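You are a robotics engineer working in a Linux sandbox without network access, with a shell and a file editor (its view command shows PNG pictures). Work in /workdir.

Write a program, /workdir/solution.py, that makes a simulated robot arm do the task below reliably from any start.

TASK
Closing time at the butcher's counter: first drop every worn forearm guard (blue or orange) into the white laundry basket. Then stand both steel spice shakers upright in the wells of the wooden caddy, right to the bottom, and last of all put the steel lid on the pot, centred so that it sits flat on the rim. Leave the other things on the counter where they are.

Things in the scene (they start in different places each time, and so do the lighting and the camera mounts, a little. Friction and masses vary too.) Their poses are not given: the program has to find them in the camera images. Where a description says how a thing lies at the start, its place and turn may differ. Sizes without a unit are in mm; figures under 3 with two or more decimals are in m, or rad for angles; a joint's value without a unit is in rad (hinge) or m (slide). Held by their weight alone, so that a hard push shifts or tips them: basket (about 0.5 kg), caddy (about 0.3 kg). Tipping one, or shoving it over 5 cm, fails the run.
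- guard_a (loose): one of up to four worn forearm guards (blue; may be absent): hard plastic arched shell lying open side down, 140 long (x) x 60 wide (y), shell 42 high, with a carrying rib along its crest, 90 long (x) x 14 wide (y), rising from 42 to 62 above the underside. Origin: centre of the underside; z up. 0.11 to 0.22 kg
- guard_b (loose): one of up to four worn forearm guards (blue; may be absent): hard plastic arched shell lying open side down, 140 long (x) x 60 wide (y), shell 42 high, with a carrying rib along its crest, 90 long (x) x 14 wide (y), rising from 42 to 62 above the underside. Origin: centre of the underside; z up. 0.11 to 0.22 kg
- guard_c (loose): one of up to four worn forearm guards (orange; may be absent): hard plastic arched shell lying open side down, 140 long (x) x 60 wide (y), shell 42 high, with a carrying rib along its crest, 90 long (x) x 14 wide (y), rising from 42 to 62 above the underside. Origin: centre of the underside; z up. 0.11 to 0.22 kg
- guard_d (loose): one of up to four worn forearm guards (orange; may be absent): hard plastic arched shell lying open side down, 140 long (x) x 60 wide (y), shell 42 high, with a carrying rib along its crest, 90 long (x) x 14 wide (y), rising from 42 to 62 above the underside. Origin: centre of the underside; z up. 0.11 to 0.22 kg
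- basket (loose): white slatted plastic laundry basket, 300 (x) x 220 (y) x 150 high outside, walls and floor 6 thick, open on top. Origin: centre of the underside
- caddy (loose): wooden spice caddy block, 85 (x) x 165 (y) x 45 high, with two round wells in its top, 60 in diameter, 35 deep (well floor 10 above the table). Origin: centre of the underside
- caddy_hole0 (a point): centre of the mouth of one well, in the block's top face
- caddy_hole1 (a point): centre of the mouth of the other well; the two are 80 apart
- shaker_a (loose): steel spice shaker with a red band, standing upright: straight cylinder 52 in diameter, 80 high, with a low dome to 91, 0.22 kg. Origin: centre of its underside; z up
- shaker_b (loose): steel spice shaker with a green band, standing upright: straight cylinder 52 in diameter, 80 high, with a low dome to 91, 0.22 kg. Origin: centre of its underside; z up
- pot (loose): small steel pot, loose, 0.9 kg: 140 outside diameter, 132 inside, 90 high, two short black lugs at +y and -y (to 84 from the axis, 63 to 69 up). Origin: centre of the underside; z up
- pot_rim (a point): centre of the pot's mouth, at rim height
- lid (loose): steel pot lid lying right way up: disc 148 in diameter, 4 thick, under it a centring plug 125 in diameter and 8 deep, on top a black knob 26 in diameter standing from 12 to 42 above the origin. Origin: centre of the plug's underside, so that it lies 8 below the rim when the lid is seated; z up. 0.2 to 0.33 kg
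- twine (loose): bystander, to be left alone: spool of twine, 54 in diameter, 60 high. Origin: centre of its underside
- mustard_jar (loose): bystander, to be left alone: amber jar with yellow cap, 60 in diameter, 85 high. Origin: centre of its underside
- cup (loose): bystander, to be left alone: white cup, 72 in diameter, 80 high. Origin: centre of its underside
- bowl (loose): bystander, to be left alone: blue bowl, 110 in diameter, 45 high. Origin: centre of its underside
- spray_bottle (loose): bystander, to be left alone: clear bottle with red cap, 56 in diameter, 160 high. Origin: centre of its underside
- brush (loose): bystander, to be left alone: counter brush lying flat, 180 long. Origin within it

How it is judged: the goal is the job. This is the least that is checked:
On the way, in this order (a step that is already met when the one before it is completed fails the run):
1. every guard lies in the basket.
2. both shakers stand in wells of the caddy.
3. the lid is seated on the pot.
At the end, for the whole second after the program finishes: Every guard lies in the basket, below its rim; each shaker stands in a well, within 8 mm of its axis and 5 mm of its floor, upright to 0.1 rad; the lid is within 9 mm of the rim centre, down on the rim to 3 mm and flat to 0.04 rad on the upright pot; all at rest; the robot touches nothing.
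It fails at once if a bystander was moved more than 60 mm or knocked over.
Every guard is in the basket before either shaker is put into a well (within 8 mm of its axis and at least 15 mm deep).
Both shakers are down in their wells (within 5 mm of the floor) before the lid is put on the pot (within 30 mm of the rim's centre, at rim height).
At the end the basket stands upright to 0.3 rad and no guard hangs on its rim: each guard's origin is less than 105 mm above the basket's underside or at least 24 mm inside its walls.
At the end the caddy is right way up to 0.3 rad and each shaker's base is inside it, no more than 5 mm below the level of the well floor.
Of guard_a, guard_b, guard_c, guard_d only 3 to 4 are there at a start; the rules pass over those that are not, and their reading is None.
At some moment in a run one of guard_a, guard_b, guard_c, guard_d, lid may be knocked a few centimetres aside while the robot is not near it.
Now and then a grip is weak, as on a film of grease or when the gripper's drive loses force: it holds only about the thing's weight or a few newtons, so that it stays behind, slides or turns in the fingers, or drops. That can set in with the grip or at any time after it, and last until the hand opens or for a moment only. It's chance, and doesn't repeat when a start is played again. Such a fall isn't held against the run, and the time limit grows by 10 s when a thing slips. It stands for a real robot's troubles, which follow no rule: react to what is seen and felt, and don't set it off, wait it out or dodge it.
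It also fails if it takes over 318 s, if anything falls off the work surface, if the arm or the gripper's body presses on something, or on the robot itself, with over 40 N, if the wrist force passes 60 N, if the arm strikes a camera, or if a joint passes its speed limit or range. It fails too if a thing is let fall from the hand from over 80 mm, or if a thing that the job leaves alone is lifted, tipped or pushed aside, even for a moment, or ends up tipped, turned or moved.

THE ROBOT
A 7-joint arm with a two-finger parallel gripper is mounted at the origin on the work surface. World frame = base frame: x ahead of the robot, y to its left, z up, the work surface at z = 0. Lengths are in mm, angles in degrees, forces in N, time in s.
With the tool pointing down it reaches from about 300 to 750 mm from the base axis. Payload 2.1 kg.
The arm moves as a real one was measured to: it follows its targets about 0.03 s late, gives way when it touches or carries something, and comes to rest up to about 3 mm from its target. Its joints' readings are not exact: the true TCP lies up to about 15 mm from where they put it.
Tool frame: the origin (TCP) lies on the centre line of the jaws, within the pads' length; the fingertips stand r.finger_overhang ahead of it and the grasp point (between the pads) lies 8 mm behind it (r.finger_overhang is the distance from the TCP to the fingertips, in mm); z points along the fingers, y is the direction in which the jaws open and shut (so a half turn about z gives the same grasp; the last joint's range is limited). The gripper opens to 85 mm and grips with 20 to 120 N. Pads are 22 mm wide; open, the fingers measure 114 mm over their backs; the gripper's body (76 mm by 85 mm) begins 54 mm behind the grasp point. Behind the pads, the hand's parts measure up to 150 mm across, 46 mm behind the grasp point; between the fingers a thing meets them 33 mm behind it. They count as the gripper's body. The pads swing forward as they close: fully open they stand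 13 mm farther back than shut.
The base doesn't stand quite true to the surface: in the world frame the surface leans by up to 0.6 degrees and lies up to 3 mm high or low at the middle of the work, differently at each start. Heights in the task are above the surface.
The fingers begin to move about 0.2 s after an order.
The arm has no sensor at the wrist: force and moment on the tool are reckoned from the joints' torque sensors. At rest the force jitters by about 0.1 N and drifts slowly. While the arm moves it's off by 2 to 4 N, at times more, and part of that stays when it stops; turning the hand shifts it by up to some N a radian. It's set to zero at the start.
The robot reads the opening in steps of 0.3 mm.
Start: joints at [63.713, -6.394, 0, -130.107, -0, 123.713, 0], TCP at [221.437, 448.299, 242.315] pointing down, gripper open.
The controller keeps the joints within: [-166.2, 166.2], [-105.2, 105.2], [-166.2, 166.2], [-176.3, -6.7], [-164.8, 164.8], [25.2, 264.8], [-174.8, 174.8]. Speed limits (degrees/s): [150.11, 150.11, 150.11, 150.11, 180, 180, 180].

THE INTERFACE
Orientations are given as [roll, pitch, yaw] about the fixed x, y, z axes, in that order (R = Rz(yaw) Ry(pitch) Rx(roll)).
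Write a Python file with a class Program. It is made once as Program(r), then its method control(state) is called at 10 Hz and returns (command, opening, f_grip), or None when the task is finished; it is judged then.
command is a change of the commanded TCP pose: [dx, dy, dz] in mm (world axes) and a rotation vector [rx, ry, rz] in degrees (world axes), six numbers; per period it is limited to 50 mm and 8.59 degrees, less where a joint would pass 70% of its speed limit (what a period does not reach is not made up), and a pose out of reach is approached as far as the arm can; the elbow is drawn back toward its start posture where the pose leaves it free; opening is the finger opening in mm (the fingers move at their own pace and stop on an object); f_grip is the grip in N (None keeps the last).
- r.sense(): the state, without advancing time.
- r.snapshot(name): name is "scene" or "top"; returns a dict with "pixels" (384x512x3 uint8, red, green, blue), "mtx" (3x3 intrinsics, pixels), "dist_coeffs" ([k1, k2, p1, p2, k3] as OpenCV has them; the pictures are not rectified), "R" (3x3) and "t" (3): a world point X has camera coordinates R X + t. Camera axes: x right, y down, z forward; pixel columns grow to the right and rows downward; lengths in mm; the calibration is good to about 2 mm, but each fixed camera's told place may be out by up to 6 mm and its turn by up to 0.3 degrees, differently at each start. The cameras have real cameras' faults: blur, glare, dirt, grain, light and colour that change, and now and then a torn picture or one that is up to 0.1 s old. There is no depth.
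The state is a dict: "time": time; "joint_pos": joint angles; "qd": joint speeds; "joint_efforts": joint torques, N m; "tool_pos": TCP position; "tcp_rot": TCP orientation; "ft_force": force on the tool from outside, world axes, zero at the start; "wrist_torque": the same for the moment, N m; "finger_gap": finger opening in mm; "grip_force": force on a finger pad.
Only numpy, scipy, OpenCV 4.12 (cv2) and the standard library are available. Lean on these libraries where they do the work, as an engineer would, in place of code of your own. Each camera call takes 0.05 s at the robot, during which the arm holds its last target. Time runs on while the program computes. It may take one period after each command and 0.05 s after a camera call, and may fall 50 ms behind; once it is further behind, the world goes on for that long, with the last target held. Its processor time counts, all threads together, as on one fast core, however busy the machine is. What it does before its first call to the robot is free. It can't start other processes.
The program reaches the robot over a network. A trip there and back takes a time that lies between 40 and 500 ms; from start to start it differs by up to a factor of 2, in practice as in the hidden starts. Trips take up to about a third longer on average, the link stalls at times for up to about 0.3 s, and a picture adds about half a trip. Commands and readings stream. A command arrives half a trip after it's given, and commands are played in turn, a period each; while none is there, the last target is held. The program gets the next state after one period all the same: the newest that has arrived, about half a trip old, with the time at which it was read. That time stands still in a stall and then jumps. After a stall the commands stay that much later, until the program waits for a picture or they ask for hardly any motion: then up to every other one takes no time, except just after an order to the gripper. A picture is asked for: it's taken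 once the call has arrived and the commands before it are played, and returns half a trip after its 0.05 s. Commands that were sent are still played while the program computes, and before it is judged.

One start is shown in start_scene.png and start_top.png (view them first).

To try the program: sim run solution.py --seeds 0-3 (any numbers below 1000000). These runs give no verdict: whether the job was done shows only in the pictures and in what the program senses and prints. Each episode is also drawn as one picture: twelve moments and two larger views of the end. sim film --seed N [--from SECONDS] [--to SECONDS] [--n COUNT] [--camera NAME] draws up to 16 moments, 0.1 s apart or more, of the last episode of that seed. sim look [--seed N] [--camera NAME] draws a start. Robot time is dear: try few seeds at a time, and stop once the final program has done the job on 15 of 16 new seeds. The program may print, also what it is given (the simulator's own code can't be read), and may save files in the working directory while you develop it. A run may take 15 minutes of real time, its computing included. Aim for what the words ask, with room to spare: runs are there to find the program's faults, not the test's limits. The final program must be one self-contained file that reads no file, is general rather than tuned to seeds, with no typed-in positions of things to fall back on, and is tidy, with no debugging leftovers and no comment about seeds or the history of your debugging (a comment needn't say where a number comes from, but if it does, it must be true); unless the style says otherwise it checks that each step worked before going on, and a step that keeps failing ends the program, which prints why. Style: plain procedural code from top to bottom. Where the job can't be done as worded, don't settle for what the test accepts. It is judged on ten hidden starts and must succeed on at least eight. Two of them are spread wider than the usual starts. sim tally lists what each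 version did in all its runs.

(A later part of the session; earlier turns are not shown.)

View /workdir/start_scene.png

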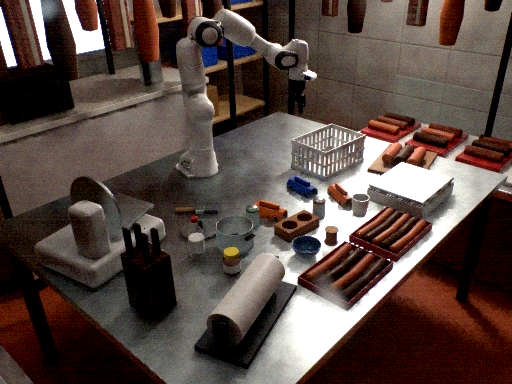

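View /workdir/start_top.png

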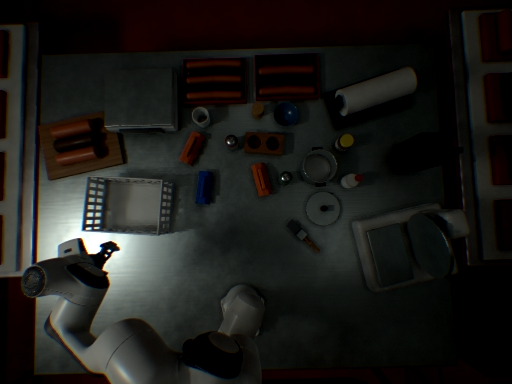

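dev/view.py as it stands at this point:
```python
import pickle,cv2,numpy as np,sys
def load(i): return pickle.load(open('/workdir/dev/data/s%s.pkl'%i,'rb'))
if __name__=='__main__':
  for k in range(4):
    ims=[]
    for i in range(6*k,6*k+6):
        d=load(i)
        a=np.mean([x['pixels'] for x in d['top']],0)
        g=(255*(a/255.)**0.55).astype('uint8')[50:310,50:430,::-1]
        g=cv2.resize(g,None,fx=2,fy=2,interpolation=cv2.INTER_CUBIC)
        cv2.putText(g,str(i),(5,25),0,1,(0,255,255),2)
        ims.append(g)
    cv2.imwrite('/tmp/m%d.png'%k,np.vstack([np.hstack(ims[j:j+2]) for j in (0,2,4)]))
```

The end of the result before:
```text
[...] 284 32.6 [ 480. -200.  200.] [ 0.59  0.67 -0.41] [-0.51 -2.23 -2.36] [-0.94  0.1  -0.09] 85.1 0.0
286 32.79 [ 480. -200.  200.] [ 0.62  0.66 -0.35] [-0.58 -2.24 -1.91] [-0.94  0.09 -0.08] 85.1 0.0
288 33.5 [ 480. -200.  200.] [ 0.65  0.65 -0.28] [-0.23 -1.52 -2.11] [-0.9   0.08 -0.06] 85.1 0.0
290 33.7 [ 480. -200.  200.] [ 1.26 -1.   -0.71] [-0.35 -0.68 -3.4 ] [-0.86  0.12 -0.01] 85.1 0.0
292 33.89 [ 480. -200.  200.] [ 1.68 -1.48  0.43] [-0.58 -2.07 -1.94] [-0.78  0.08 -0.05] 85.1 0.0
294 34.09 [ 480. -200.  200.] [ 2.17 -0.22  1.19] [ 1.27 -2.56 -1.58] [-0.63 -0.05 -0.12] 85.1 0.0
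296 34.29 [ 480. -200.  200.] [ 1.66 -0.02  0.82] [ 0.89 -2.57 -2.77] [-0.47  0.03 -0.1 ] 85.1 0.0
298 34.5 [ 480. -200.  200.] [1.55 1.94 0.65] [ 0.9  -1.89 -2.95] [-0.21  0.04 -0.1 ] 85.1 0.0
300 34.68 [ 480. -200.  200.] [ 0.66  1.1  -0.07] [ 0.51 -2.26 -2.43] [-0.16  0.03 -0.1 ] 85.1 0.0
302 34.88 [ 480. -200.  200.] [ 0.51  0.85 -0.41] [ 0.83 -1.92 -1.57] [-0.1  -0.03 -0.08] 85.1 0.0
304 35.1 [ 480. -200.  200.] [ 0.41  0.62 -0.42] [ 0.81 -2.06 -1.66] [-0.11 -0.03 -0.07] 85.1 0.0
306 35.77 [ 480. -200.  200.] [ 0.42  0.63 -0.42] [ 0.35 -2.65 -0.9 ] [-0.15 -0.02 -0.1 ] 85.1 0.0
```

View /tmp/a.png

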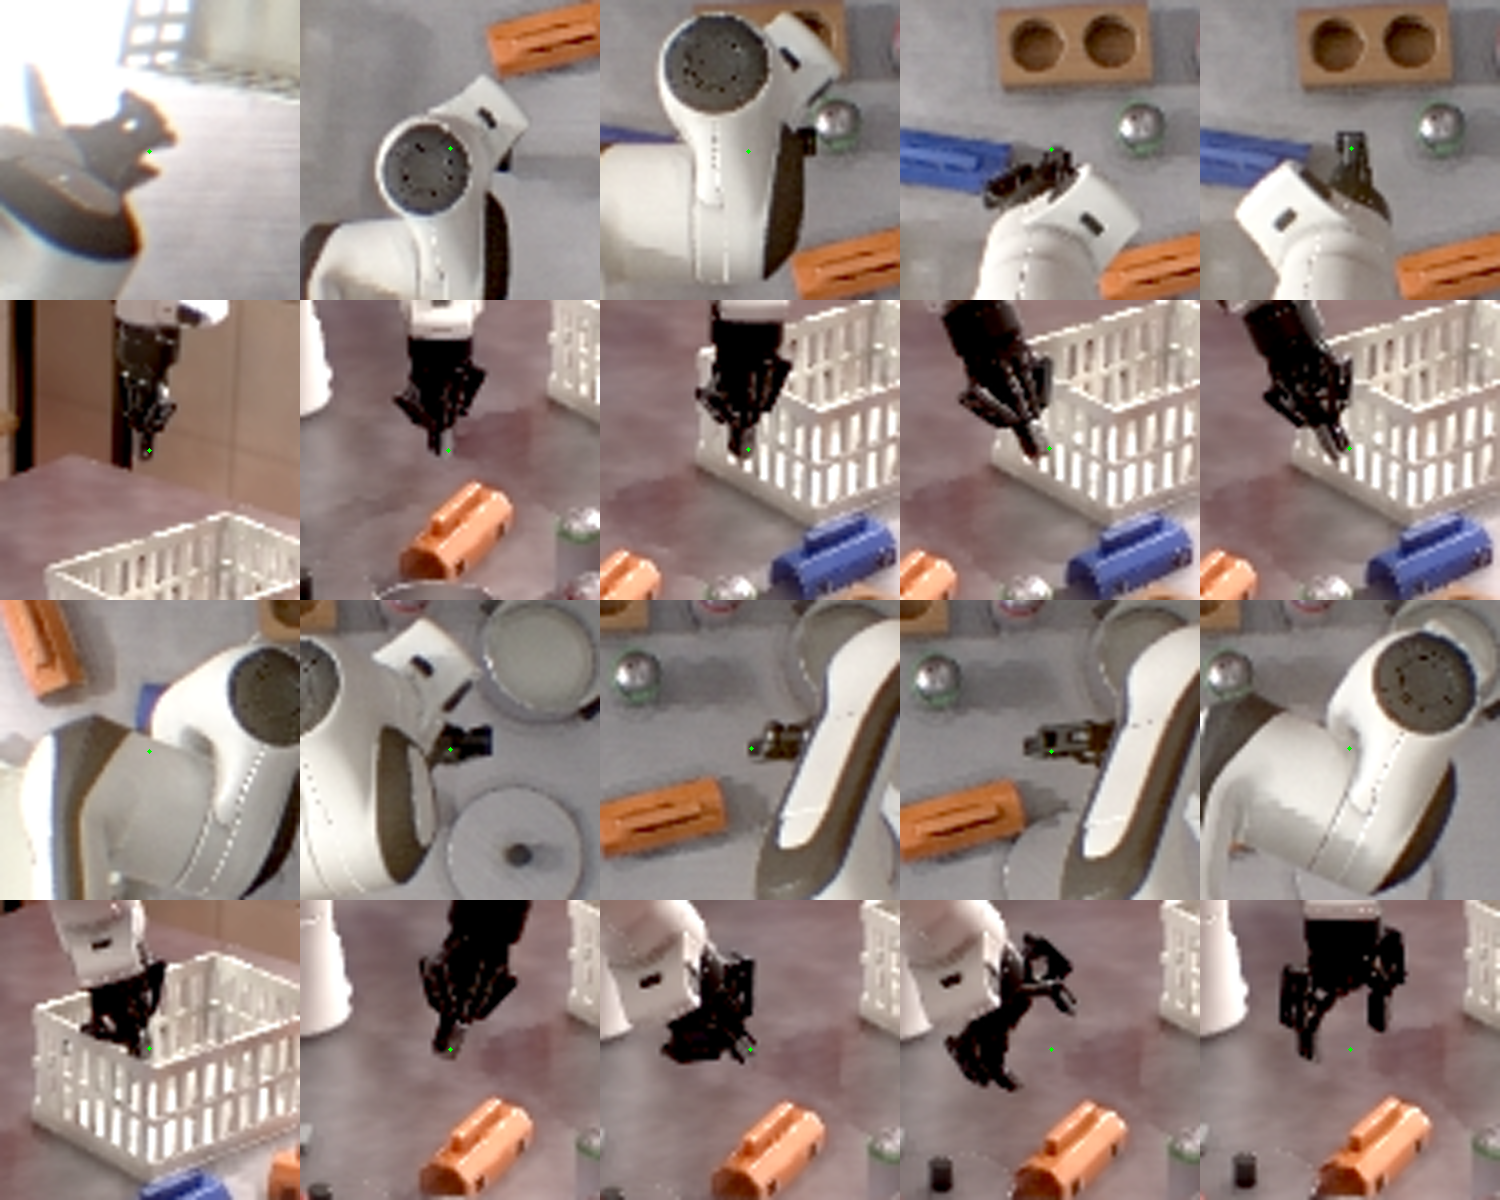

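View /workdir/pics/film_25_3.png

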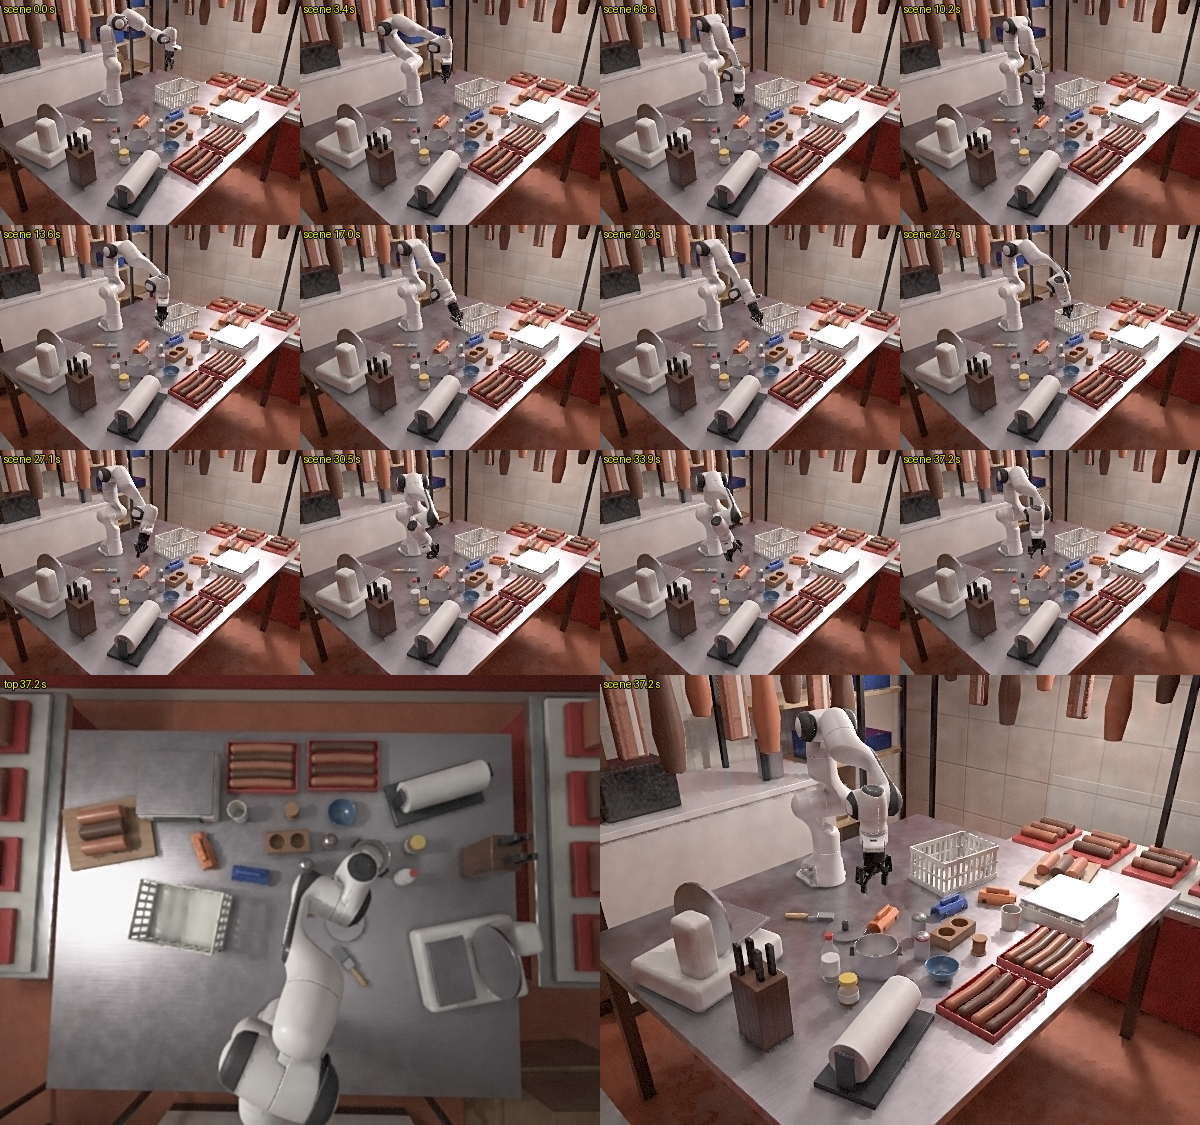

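```bash
cd /workdir/dev; cat > v0.py <<'E'
import numpy as np,cv2
from view import load
def mean_view(fr):
    c=dict(fr[0]); c['pixels']=np.median([f['pixels'] for f in fr],0).astype(np.float32); return c
def project(c,X):
    X=np.asarray(X,float); q=X@c['R'].T+c['t']; n=q[...,:2]/q[...,2:]
    n=n*(1+c['dist_coeffs'][0]*(n**2).sum(-1,keepdims=True))
    return n*np.diag(c['mtx'])[:2]+c['mtx'][:2,2]
def plan(c,im,z,x0,x1,y0,y1,s):
    X,Y=np.meshgrid(np.arange(x0,x1,s),np.arange(y0,y1,s),indexing='ij')
    u=project(c,np.stack([X,Y,np.full(X.shape,z)],-1)).astype(np.float32)
    return cv2.remap(im,u,None,cv2.INTER_CUBIC,borderMode=cv2.BORDER_REPLICATE)
if __name__=='__main__':
    ims=[];ch=[]
    for i in (1,6,8,10,13,22):
        c=mean_view(load(i)['top'])
        p=plan(c,c['pixels'],45,250,800,-420,130,1.1)[::-1,::-1]
        g=np.clip(p/np.percentile(p,99),0,1)**.6*255
        ims.append(g[...,::-1].astype('uint8'))
        p=plan(c,c['pixels'],45,100,850,-450,650,2.2)[::-1,::-1]
        p=p/np.median(p.reshape(-1,3),0)
        s=p.sum(2)+.1
        a=np.stack([(p[...,2]-p[...,0])/s,(2*p[...,1]-p[...,0]-p[...,2])/s*2,(p[...,0]-p[...,2])/s],-1)
        ch.append(np.clip(128+a*300,0,255).astype('uint8'))
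    cv2.imwrite('/tmp/a.png',np.vstack([np.hstack(x[j:j+3]) for x in (ims,ch) for j in (0,3)]))
E
python3 v0.py
```

View /tmp/a.png

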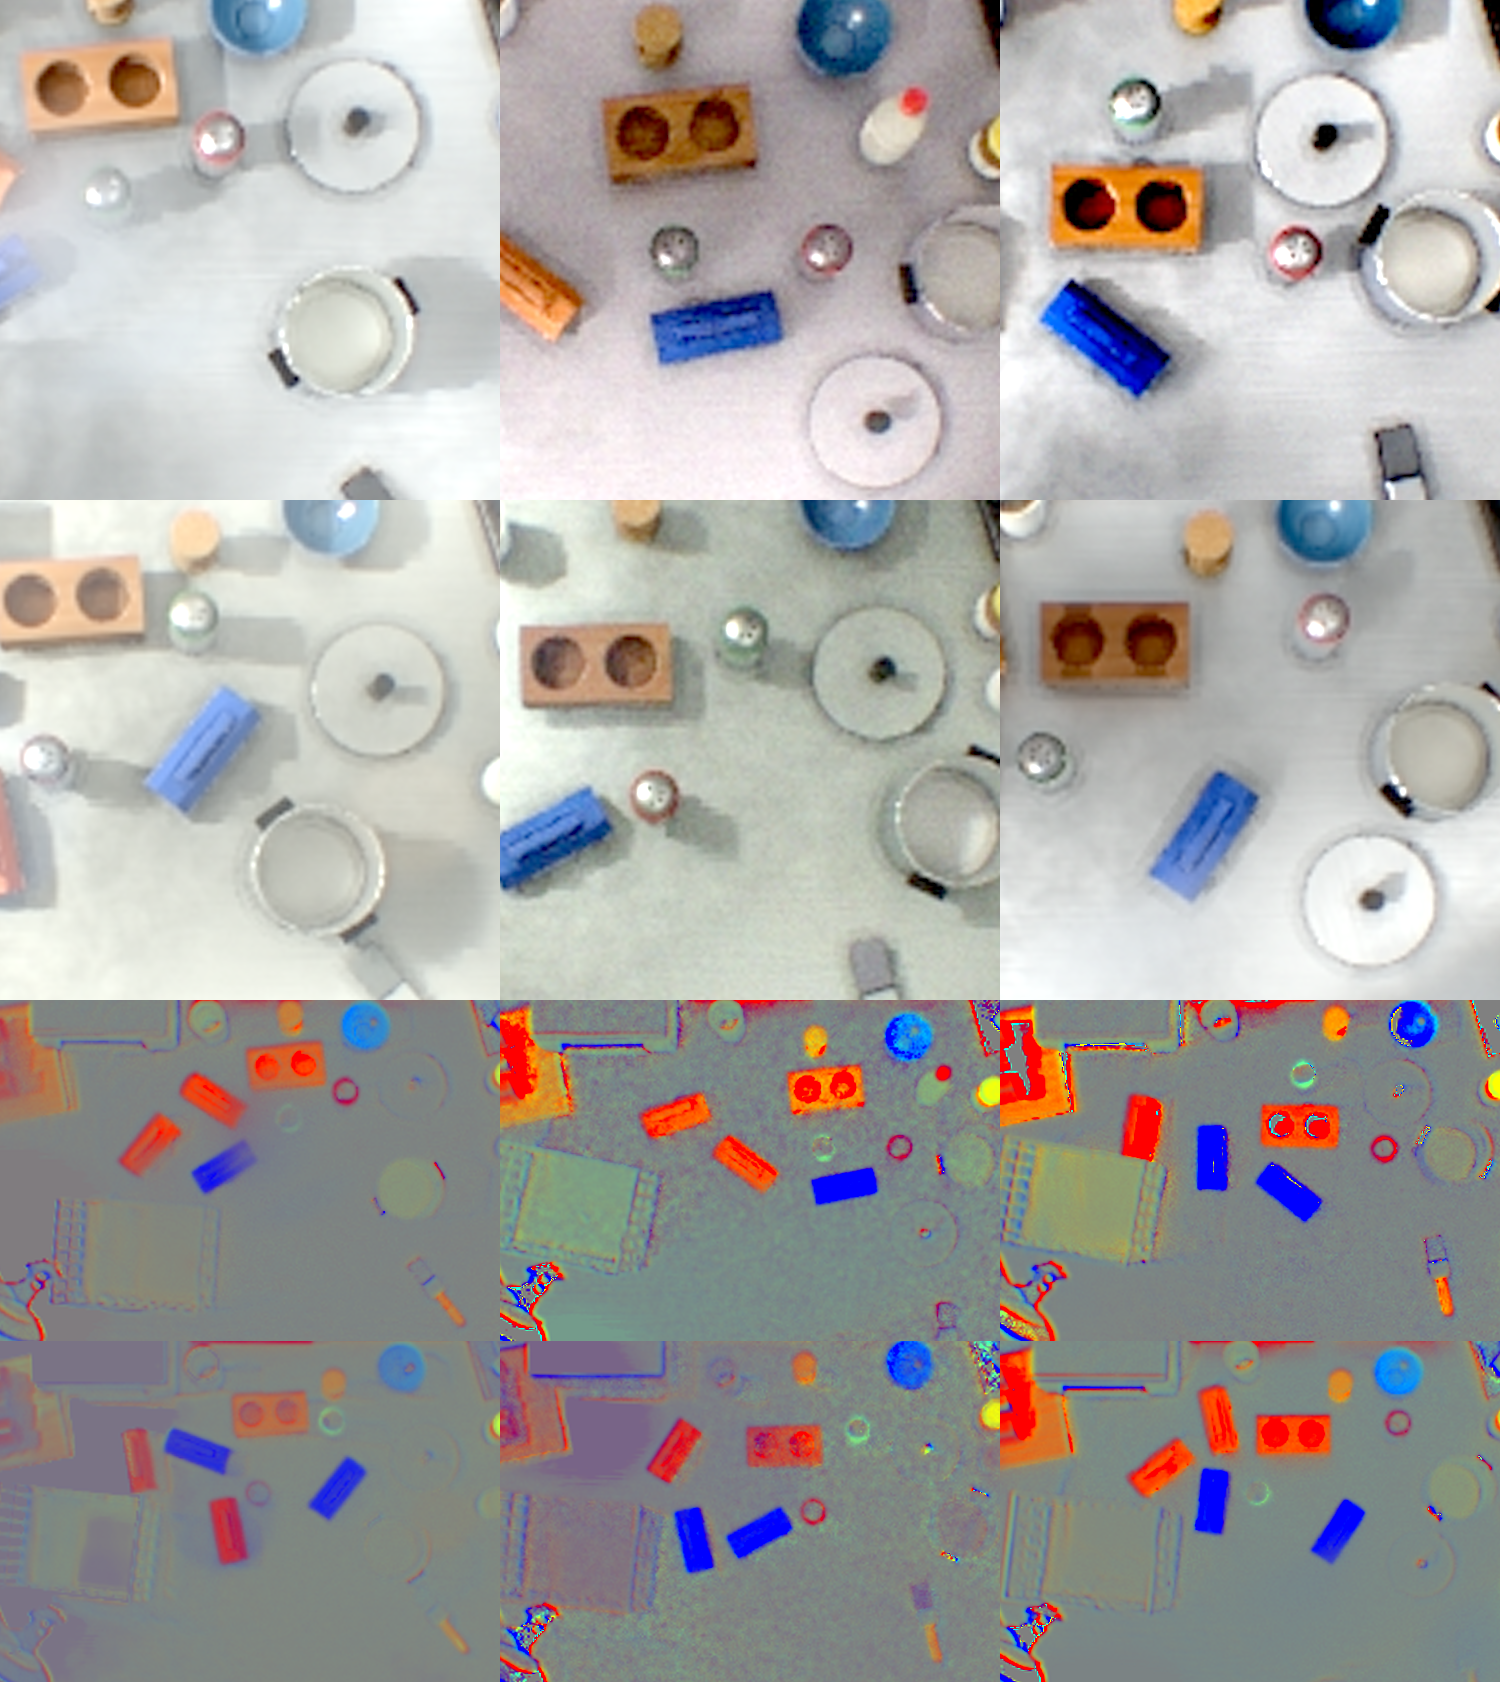

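```bash
cd /workdir/dev; cat > vision.py <<'E'
import cv2
import numpy as np
from scipy.ndimage import map_coordinates
from scipy.optimize import minimize
from scipy.spatial.transform import Rotation

# ---------------------------------------------------------------- pictures

AREA = (60.0, 840.0, -560.0, 720.0)  # x and y limits of the counter that is searched
CELL = 3.0                           # grid pitch of the coarse searches
REACH = (240.0, 790.0)               # things to be handled lie this far from the base axis


def unit(angle):
    return np.array([np.cos(np.radians(angle)), np.sin(np.radians(angle))])


def to_local(points, pose):
    """Counter points in the frame of a pose (x, y, yaw)."""
    return (np.asarray(points)[..., :2] - pose[:2]) @ np.array([unit(pose[2]), unit(pose[2] + 90)]).T


def to_world(points, pose):
    return np.asarray(points) @ np.array([unit(pose[2]), unit(pose[2] + 90)]) + pose[:2]


def distance(a, b):
    return np.linalg.norm(np.asarray(a)[..., :2] - np.asarray(b)[..., :2], axis=-1)


def make_view(frames):
    """Merge pictures of a still scene into brightness and colour maps that depend little on the light."""
    stack = [f["pixels"].astype(np.float32) for f in frames]
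    rgb = np.median([p * (stack[0].mean() / p.mean()) for p in stack], axis=0)
    view = dict(frames[0])
    counter = sample(view, rgb, grid(250, 700, -350, 350, 10), 0).reshape(-1, 3)
    rgb = (rgb / np.maximum(np.median(counter, axis=0), 1)).astype(np.float32)
    r, g, b = cv2.split(rgb)
    total = r + g + b + 0.3
    view["light"] = np.log(total)
    view["warm"] = (r - b) / total
    view["green"] = (2 * g - r - b) / cv2.GaussianBlur(total, (0, 0), 3)
    view["yellow"] = (np.minimum(r, g) - b) / total
    view["red"] = (r - g) / total
    return view


def grid(x0, x1, y0, y1, pitch):
    return np.stack(np.meshgrid(np.arange(x0, x1 + 1e-6, pitch), np.arange(y0, y1 + 1e-6, pitch), indexing="ij"), -1)


def to_pixels(view, points, z):
    cam = points @ view["R"][:, :2].T + view["R"][:, 2] * z + view["t"]
    ray = cam[..., :2] / cam[..., 2:]
    ray = ray * (1 + view["dist_coeffs"][0] * (ray ** 2).sum(-1, keepdims=True))
    return ray * np.diag(view["mtx"])[:2] + view["mtx"][:2, 2]


def sample(view, image, points, z):
    """The image at a 2-D array of points that lie at height z."""
    pixels = to_pixels(view, points, z).astype(np.float32)
    return cv2.remap(image, pixels, None, cv2.INTER_CUBIC, borderMode=cv2.BORDER_REPLICATE)


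def at_height(view, xy, z_from, z_to):
    """Where the line of sight through (xy, z_from) is at height z_to."""
    eye = -view["R"].T @ view["t"]
    return eye[:2] + (np.asarray(xy)[:2] - eye[:2]) * (eye[2] - z_to) / (eye[2] - z_from)


CELLS = grid(*AREA, CELL)
IN_REACH = (distance(CELLS, [0, 0]) > REACH[0]) & (distance(CELLS, [0, 0]) < REACH[1])


def edge_field(plan, pitch):
    """Edge direction as (cos 2a, sin 2a), faded out where the edge is faint."""
    gx, gy = np.gradient(cv2.GaussianBlur(plan, (0, 0), 1.2 / pitch), pitch)
    return np.dstack([gx * gx - gy * gy, 2 * gx * gy]) / (gx * gx + gy * gy + 0.008 ** 2)[..., None]


# ---------------------------------------------------------------- templates
# A template maps points in a thing's own frame to the pattern expected there.

def box_distance(p, length, width):
    return np.maximum(np.abs(p[..., 0]) - length / 2, np.abs(p[..., 1]) - width / 2)


def inside(signed_distance):
    return 0.5 - 0.5 * np.tanh(signed_distance / 3.0)


def line(signed_distance, width=3.0):
    return np.exp(-0.5 * (signed_distance / width) ** 2)


def radius(p):
    return np.hypot(p[..., 0], p[..., 1])


def patch(signed_distance, margin):
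    """Pattern and weight for a filled shape with a margin of background around it."""
    return inside(signed_distance), inside(signed_distance - margin)


def guard_shape(p):
    return patch(box_distance(p, 140, 62), 14)


def caddy_shape(p):
    return patch(box_distance(p, 165, 87), 14)


def wells_shape(p):
    to_well = np.hypot(np.abs(p[..., 0]) - 40, p[..., 1]) - 30
    return -inside(to_well), inside(box_distance(p, 158, 78))


def disc_shape(size, margin):
    return lambda p: patch(radius(p) - size / 2, margin)


def band_shape(p):
    return line(radius(p) - 25), inside(radius(p) - 37)


def circle_edges(size):
    def template(p):
        angle = 2 * np.arctan2(p[..., 1], p[..., 0])
        weight = line(radius(p) - size / 2)
        return np.dstack([np.cos(angle), np.sin(angle)]) * (weight / weight.sum())[..., None]
    return template


def box_edges(p, length, width, yaw):
    weight = line(box_distance(p, length, width), 3.5)
    at_end = np.abs(p[..., 0]) - length / 2 > np.abs(p[..., 1]) - width / 2
    return (np.where(at_end, weight, -weight) / weight.sum())[..., None] * unit(2 * yaw)


def correlate(image, kernel):
    if image.ndim == 3:
        return sum(correlate(image[..., i], kernel[..., i]) for i in range(2))
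    return cv2.filter2D(np.ascontiguousarray(image, np.float32), -1, kernel.astype(np.float32))


def stencil(half, pitch=CELL):
    half = np.ceil(half / pitch) * pitch
    return grid(-half, half, -half, half, pitch)


def shape_scores(plan, shape, half, yaw=0.0, faint=0.01):
    """Normalised correlation of a template at every cell; contrast as low as `faint` counts for little."""
    pattern, weight = shape(to_local(stencil(half), np.array([0, 0, yaw])))
    weight = weight / weight.sum()
    pattern = pattern - (weight * pattern).sum()
    pattern /= np.sqrt((weight * pattern ** 2).sum())
    variance = correlate(plan ** 2, weight) - correlate(plan, weight) ** 2
    return correlate(plan, weight * pattern) / np.sqrt(np.maximum(variance, 0) + faint ** 2)


def best_cell(scores, allowed, yaws=(0.0,)):
    """Pose and value of the highest allowed score in a stack of maps, one map per yaw."""
    scores = np.where(allowed, np.reshape(scores, (len(yaws),) + allowed.shape), -np.inf)
    k, i, j = np.unravel_index(np.argmax(scores), scores.shape)
    return np.array([*CELLS[i, j], yaws[k]]), scores[k, i, j]


def climb(score, start):
    """The local maximum of score near start."""
    simplex = np.vstack([start, start + 2.0 * np.eye(len(start))])
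    options = {"initial_simplex": simplex, "xatol": 0.1, "fatol": 1e-3, "maxfev": 150}
    return minimize(lambda x: -score(x), start, method="Nelder-Mead", options=options).x


def shape_fit(view, channel, shape, half, z):
    """A function that gives the template's normalised correlation at a pose."""
    points = stencil(half, 2.0)
    pattern, weight = shape(points)
    used = weight > 0.05
    points, weight, pattern = points[used][None], weight[used] / weight[used].sum(), pattern[used]
    pattern = pattern - weight @ pattern
    pattern /= np.sqrt(weight @ pattern ** 2)

    def score(pose):
        seen = sample(view, view[channel], to_world(points, np.append(pose, 0)), z)[0]
        seen = seen - weight @ seen
        return weight @ (seen * pattern) / np.sqrt(weight @ seen ** 2 + 1e-6)
    return score


def circle_fit(view, size, z):
    """A function that gives how much of a circle about a centre shows as an edge."""
    points = stencil(size / 2 + 10, 1.5)
    kernel = circle_edges(size)(points)
    return lambda xy: (edge_field(sample(view, view["light"], points + xy, z), 1.5) * kernel).sum()


# ---------------------------------------------------------------- finding things

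def find_caddy(view):
    """Pose of the caddy, its x axis through the wells, and the match score."""
    warm, light = (sample(view, view[name], CELLS, 45) for name in ("warm", "light"))
    yaws = np.arange(0, 180, 10.0)
    scores = [shape_scores(warm, caddy_shape, 115, a) + shape_scores(light, wells_shape, 95, a) for a in yaws]
    pose, score = best_cell(scores, IN_REACH, yaws)
    block, wells = shape_fit(view, "warm", caddy_shape, 100, 41), shape_fit(view, "light", wells_shape, 90, 45)
    return climb(lambda p: block(p) + wells(p), pose), score / 2


def find_guards(view, caddy):
    """Poses of all guards that can be seen, x along the rib."""
    warm = sample(view, view["warm"], CELLS, 18)
    yaws = np.arange(0, 180, 12.0)
    scores = np.array([shape_scores(warm, guard_shape, 100, a, 0.03) for a in yaws])
    fit = shape_fit(view, "warm", guard_shape, 90, 18)
    bowl = shape_fit(view, "warm", disc_shape(110, 14), 75, 40)
    guards = []
    for sign in (1, -1):
        allowed = IN_REACH & (box_distance(to_local(CELLS, caddy), 165, 85) > 15)
        for _ in range(5):
            pose, score = best_cell(sign * scores, allowed, yaws)
            if score < 0.5:
                break
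            pose = climb(lambda p: sign * fit(p), pose)
            centre = climb(lambda p: sign * bowl(p), pose[:2])
            if sign * bowl(centre) > sign * fit(pose):
                allowed &= distance(CELLS, centre) > 75
            else:
                allowed &= box_distance(to_local(CELLS, pose), 140, 60) > 20
                guards.append(np.r_[pose,score])
    return guards


def find_shaker(view, sign, base=0.0):
    """Axis of the upright shaker with the green (sign 1) or red (sign -1) band, and the match score."""
    z = base + 72
    scores = sign * shape_scores(sample(view, view["green"], CELLS, z), band_shape, 42)
    pose, score = best_cell(scores, IN_REACH)
    fit = shape_fit(view, "green", band_shape, 42, z)
    return climb(lambda p: sign * fit(p), pose[:2]), score


def find_lid(view, base=0.0):
    """Axis of the lid, taken to lie at height `base`, and the match score."""
    knob_shape = disc_shape(27, 14)
    rim = correlate(edge_field(sample(view, view["light"], CELLS, base + 11), CELL), circle_edges(148)(stencil(84)))
    knob = -shape_scores(sample(view, view["light"], CELLS, base + 28), knob_shape, 33, faint=0.03)
    pose, score = best_cell(np.maximum(rim, 0) * knob, IN_REACH)
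    rim_fit, knob_fit = circle_fit(view, 148, base + 11), shape_fit(view, "light", knob_shape, 33, base + 28)
    return climb(lambda p: rim_fit(p) - knob_fit(p), pose[:2]), score


def find_pot(view, lid):
    """Axis of the open pot and the match score."""
    scores = correlate(edge_field(sample(view, view["light"], CELLS, 90), CELL), circle_edges(136)(stencil(78)))
    pose, score = best_cell(scores, IN_REACH & (distance(CELLS, lid) > 100))
    return climb(circle_fit(view, 136, 90), pose[:2]), score


def find_basket(view):
    """Pose of the basket, from the outlines of its rim and its floor, and the match score."""
    rim, floor = (edge_field(sample(view, view["light"], CELLS, z), CELL) for z in (148, 10))
    yaws = np.arange(0, 180, 3.0)
    scores = []
    for yaw in yaws:
        kernel = box_edges(to_local(stencil(195), np.array([0, 0, yaw])), 294, 214, yaw)
        scores.append(correlate(rim + 0.5 * floor, kernel) / 1.5)
    return best_cell(scores, IN_REACH, yaws)
E
cat > tv.py <<'E'
import sys,time
from vision import *
from view import load
cv2.setNumThreads(1)
np.set_printoptions(precision=2,suppress=True,linewidth=200)
def draw(im,v,pts,z,col):
    u=to_pixels(v,np.array(pts,float),z); u=(u-[70,70]+.5)*2.4-.5
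    cv2.polylines(im,[np.round(u*16).astype(np.int32)],True,col,1,cv2.LINE_AA,4)
def circ(c,r): return [c[:2]+r*unit(a) for a in range(0,360,10)]
def box(p,l,w): return to_world(np.array([[1,1],[1,-1],[-1,-1],[-1,1]])*[l/2,w/2],p)
ims=[]
for i in range(int(sys.argv[1]),int(sys.argv[2])):
    d=load(i); T=[time.time()]
    v=make_view(d['top'][:3]); T.append(time.time())
    c,cs=find_caddy(v);T.append(time.time()); g=find_guards(v,c);T.append(time.time()); sh=[find_shaker(v,s) for s in (1,-1)];T.append(time.time()); l,ls=find_lid(v);T.append(time.time()); p,ps=find_pot(v,l);T.append(time.time()); b,bs=find_basket(v);T.append(time.time())
    print(i,'cad %.2f'%cs,'g',np.array([x[3] for x in g]),'sh %.2f %.2f lid %.2f pot %.2f bas %.2f'%(sh[0][1],sh[1][1],ls,ps,bs),b,'gap',np.array([box_distance(to_local(x,b),300,220) for x in g]).min().round(), np.diff(T) if i==0 else '')
    a=v['pixels']/255.; a=(np.clip(a/np.percentile(a[70:280,70:380],90),0,1)**.6*230).astype('uint8')[70:280,70:380,::-1]
    im=cv2.resize(a,None,fx=2.4,fy=2.4,interpolation=cv2.INTER_CUBIC)
    for s in (-40,40): draw(im,v,circ(to_world([s,0],c),30),45,(0,255,0))
    for x in g: draw(im,v,box(x,140,62),18,(0,255,0))
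    for s in sh: draw(im,v,circ(s[0],34),72,(0,255,255))
    draw(im,v,circ(l,80),11,(255,0,255)); draw(im,v,circ(p,78),90,(255,255,0)); draw(im,v,box(b,294,214),148,(0,0,255))
    cv2.putText(im,str(i),(5,25),0,1,(0,255,255),2); ims.append(im)
while len(ims)%8: ims.append(ims[0]*0)
for k in range(len(ims)//8): cv2.imwrite('/tmp/m%d.png'%k,np.vstack([np.hstack(ims[8*k+j:8*k+j+2]) for j in (0,2,4,6)]))
E
python3 tv.py 0 24
```

View /tmp/m0.png

View /tmp/m1.png

```text
0 cad 0.86 g [0.9  0.57 0.94 0.92] sh 0.77 0.78 lid 0.60 pot 0.66 bas 0.65 [342. 385.  81.] gap 75.0 [0.04 0.53 0.33 0.04 0.06 0.04 0.52]
1 cad 0.83 g [0.88 0.82 0.81] sh 0.44 0.76 lid 0.58 pot 0.52 bas 0.54 [291. 334.  87.] gap 90.0 
2 cad 0.87 g [0.91 0.83 0.93] sh 0.73 0.78 lid 0.59 pot 0.52 bas 0.56 [369. 364.  78.] gap 103.0 
3 cad 0.84 g [0.93 0.86 0.54 0.94] sh 0.63 0.78 lid 0.62 pot 0.65 bas 0.50 [375. 364.  81.] gap 88.0 
4 cad 0.79 g [0.92 0.89 0.56 0.53 0.87 0.54 0.52] sh 0.67 0.68 lid 0.52 pot 0.54 bas 0.57 [366. 376.  87.] gap 18.0 
5 cad 0.87 g [0.94 0.94 0.54 0.5  0.5  0.89 0.86 0.5 ] sh 0.64 0.75 lid 0.61 pot 0.61 bas 0.64 [312. 388.  75.] gap 82.0 
6 cad 0.87 g [0.92 0.88 0.57 0.51 0.91] sh 0.40 0.73 lid 0.63 pot 0.56 bas 0.65 [390. 478.  78.] gap -43.0 
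7 cad 0.83 g [0.93 0.91 0.53 0.92 0.88] sh 0.65 0.72 lid 0.58 pot 0.54 bas 0.57 [354. 358.  75.] gap 76.0 
8 cad 0.83 g [0.88 0.56 0.52 0.51 0.87 0.84 0.54] sh 0.46 0.84 lid 0.65 pot 0.56 bas 0.62 [402. 463.  81.] gap 20.0 
9 cad 0.86 g [0.91 0.89 0.54 0.93 0.88] sh 0.67 0.49 lid 0.59 pot 0.54 bas 0.57 [324. 355.  81.] gap 124.0 
10 cad 0.86 g [0.9  0.84 0.51 0.93 0.91] sh 0.63 0.53 lid 0.59 pot 0.56 bas 0.42 [402. 463.  84.] gap 90.0 
11 cad 0.88 g [0.89 0.92 0.9 ] sh 0.66 0.76 lid 0.52 pot 0.58 bas 0.51 [348. 412.  93.] gap 98.0 
12 cad 0.82 g [0.92 0.9  0.56 0.92 0.9 ] sh 0.73 0.72 lid 0.55 pot 0.61 bas 0.60 [378. 466.  81.] gap 86.0 
13 cad 0.84 g [0.92 0.52 0.93 0.93] sh 0.57 0.73 lid 0.64 pot 0.52 bas 0.66 [387. 466.  84.] gap 82.0 
14 cad 0.84 g [0.89 0.88 0.54 0.92 0.91 0.52] sh 0.70 0.81 lid 0.63 pot 0.59 bas 0.64 [393. 418.  81.] gap 111.0 
15 cad 0.81 g [0.91 0.88 0.61 0.92 0.9 ] sh 0.61 0.67 lid 0.62 pot 0.66 bas 0.64 [384. 427.  93.] gap 126.0 
16 cad 0.82 g [0.94 0.92 0.54 0.51 0.5  0.9  0.89] sh 0.77 0.80 lid 0.61 pot 0.58 bas 0.60 [330. 400.  84.] gap 113.0 
17 cad 0.77 g [0.88 0.88 0.52 0.5  0.94 0.93] sh 0.68 0.69 lid 0.58 pot 0.54 bas 0.70 [432. 490.  90.] gap 50.0 
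18 cad 0.91 g [0.88 0.88 0.89] sh 0.80 0.81 lid 0.57 pot 0.58 bas 0.59 [288. 337.  75.] gap 121.0 
19 cad 0.82 g [0.9  0.87 0.5  0.95] sh 0.66 0.81 lid 0.62 pot 0.54 bas 0.60 [339. 397.  84.] gap 99.0 
20 cad 0.90 g [0.93 0.92 0.95 0.92 0.52] sh 0.66 0.78 lid 0.64 pot 0.56 bas 0.62 [411. 490.  78.] gap 151.0 
21 cad 0.81 g [0.9  0.94 0.9 ] sh 0.65 0.80 lid 0.62 pot 0.60 bas 0.59 [375. 457.  75.] gap 115.0 
22 cad 0.89 g [0.92 0.92 0.53 0.92 0.88 0.51 0.51] sh 0.40 0.82 lid 0.64 pot 0.68 bas 0.63 [378. 424.  84.] gap 72.0 
23 cad 0.73 g [0.94 0.6  0.91 0.9 ] sh 0.73 0.81 lid 0.64 pot 0.57 bas 0.61 [315. 301.  90.] gap 139.0
```

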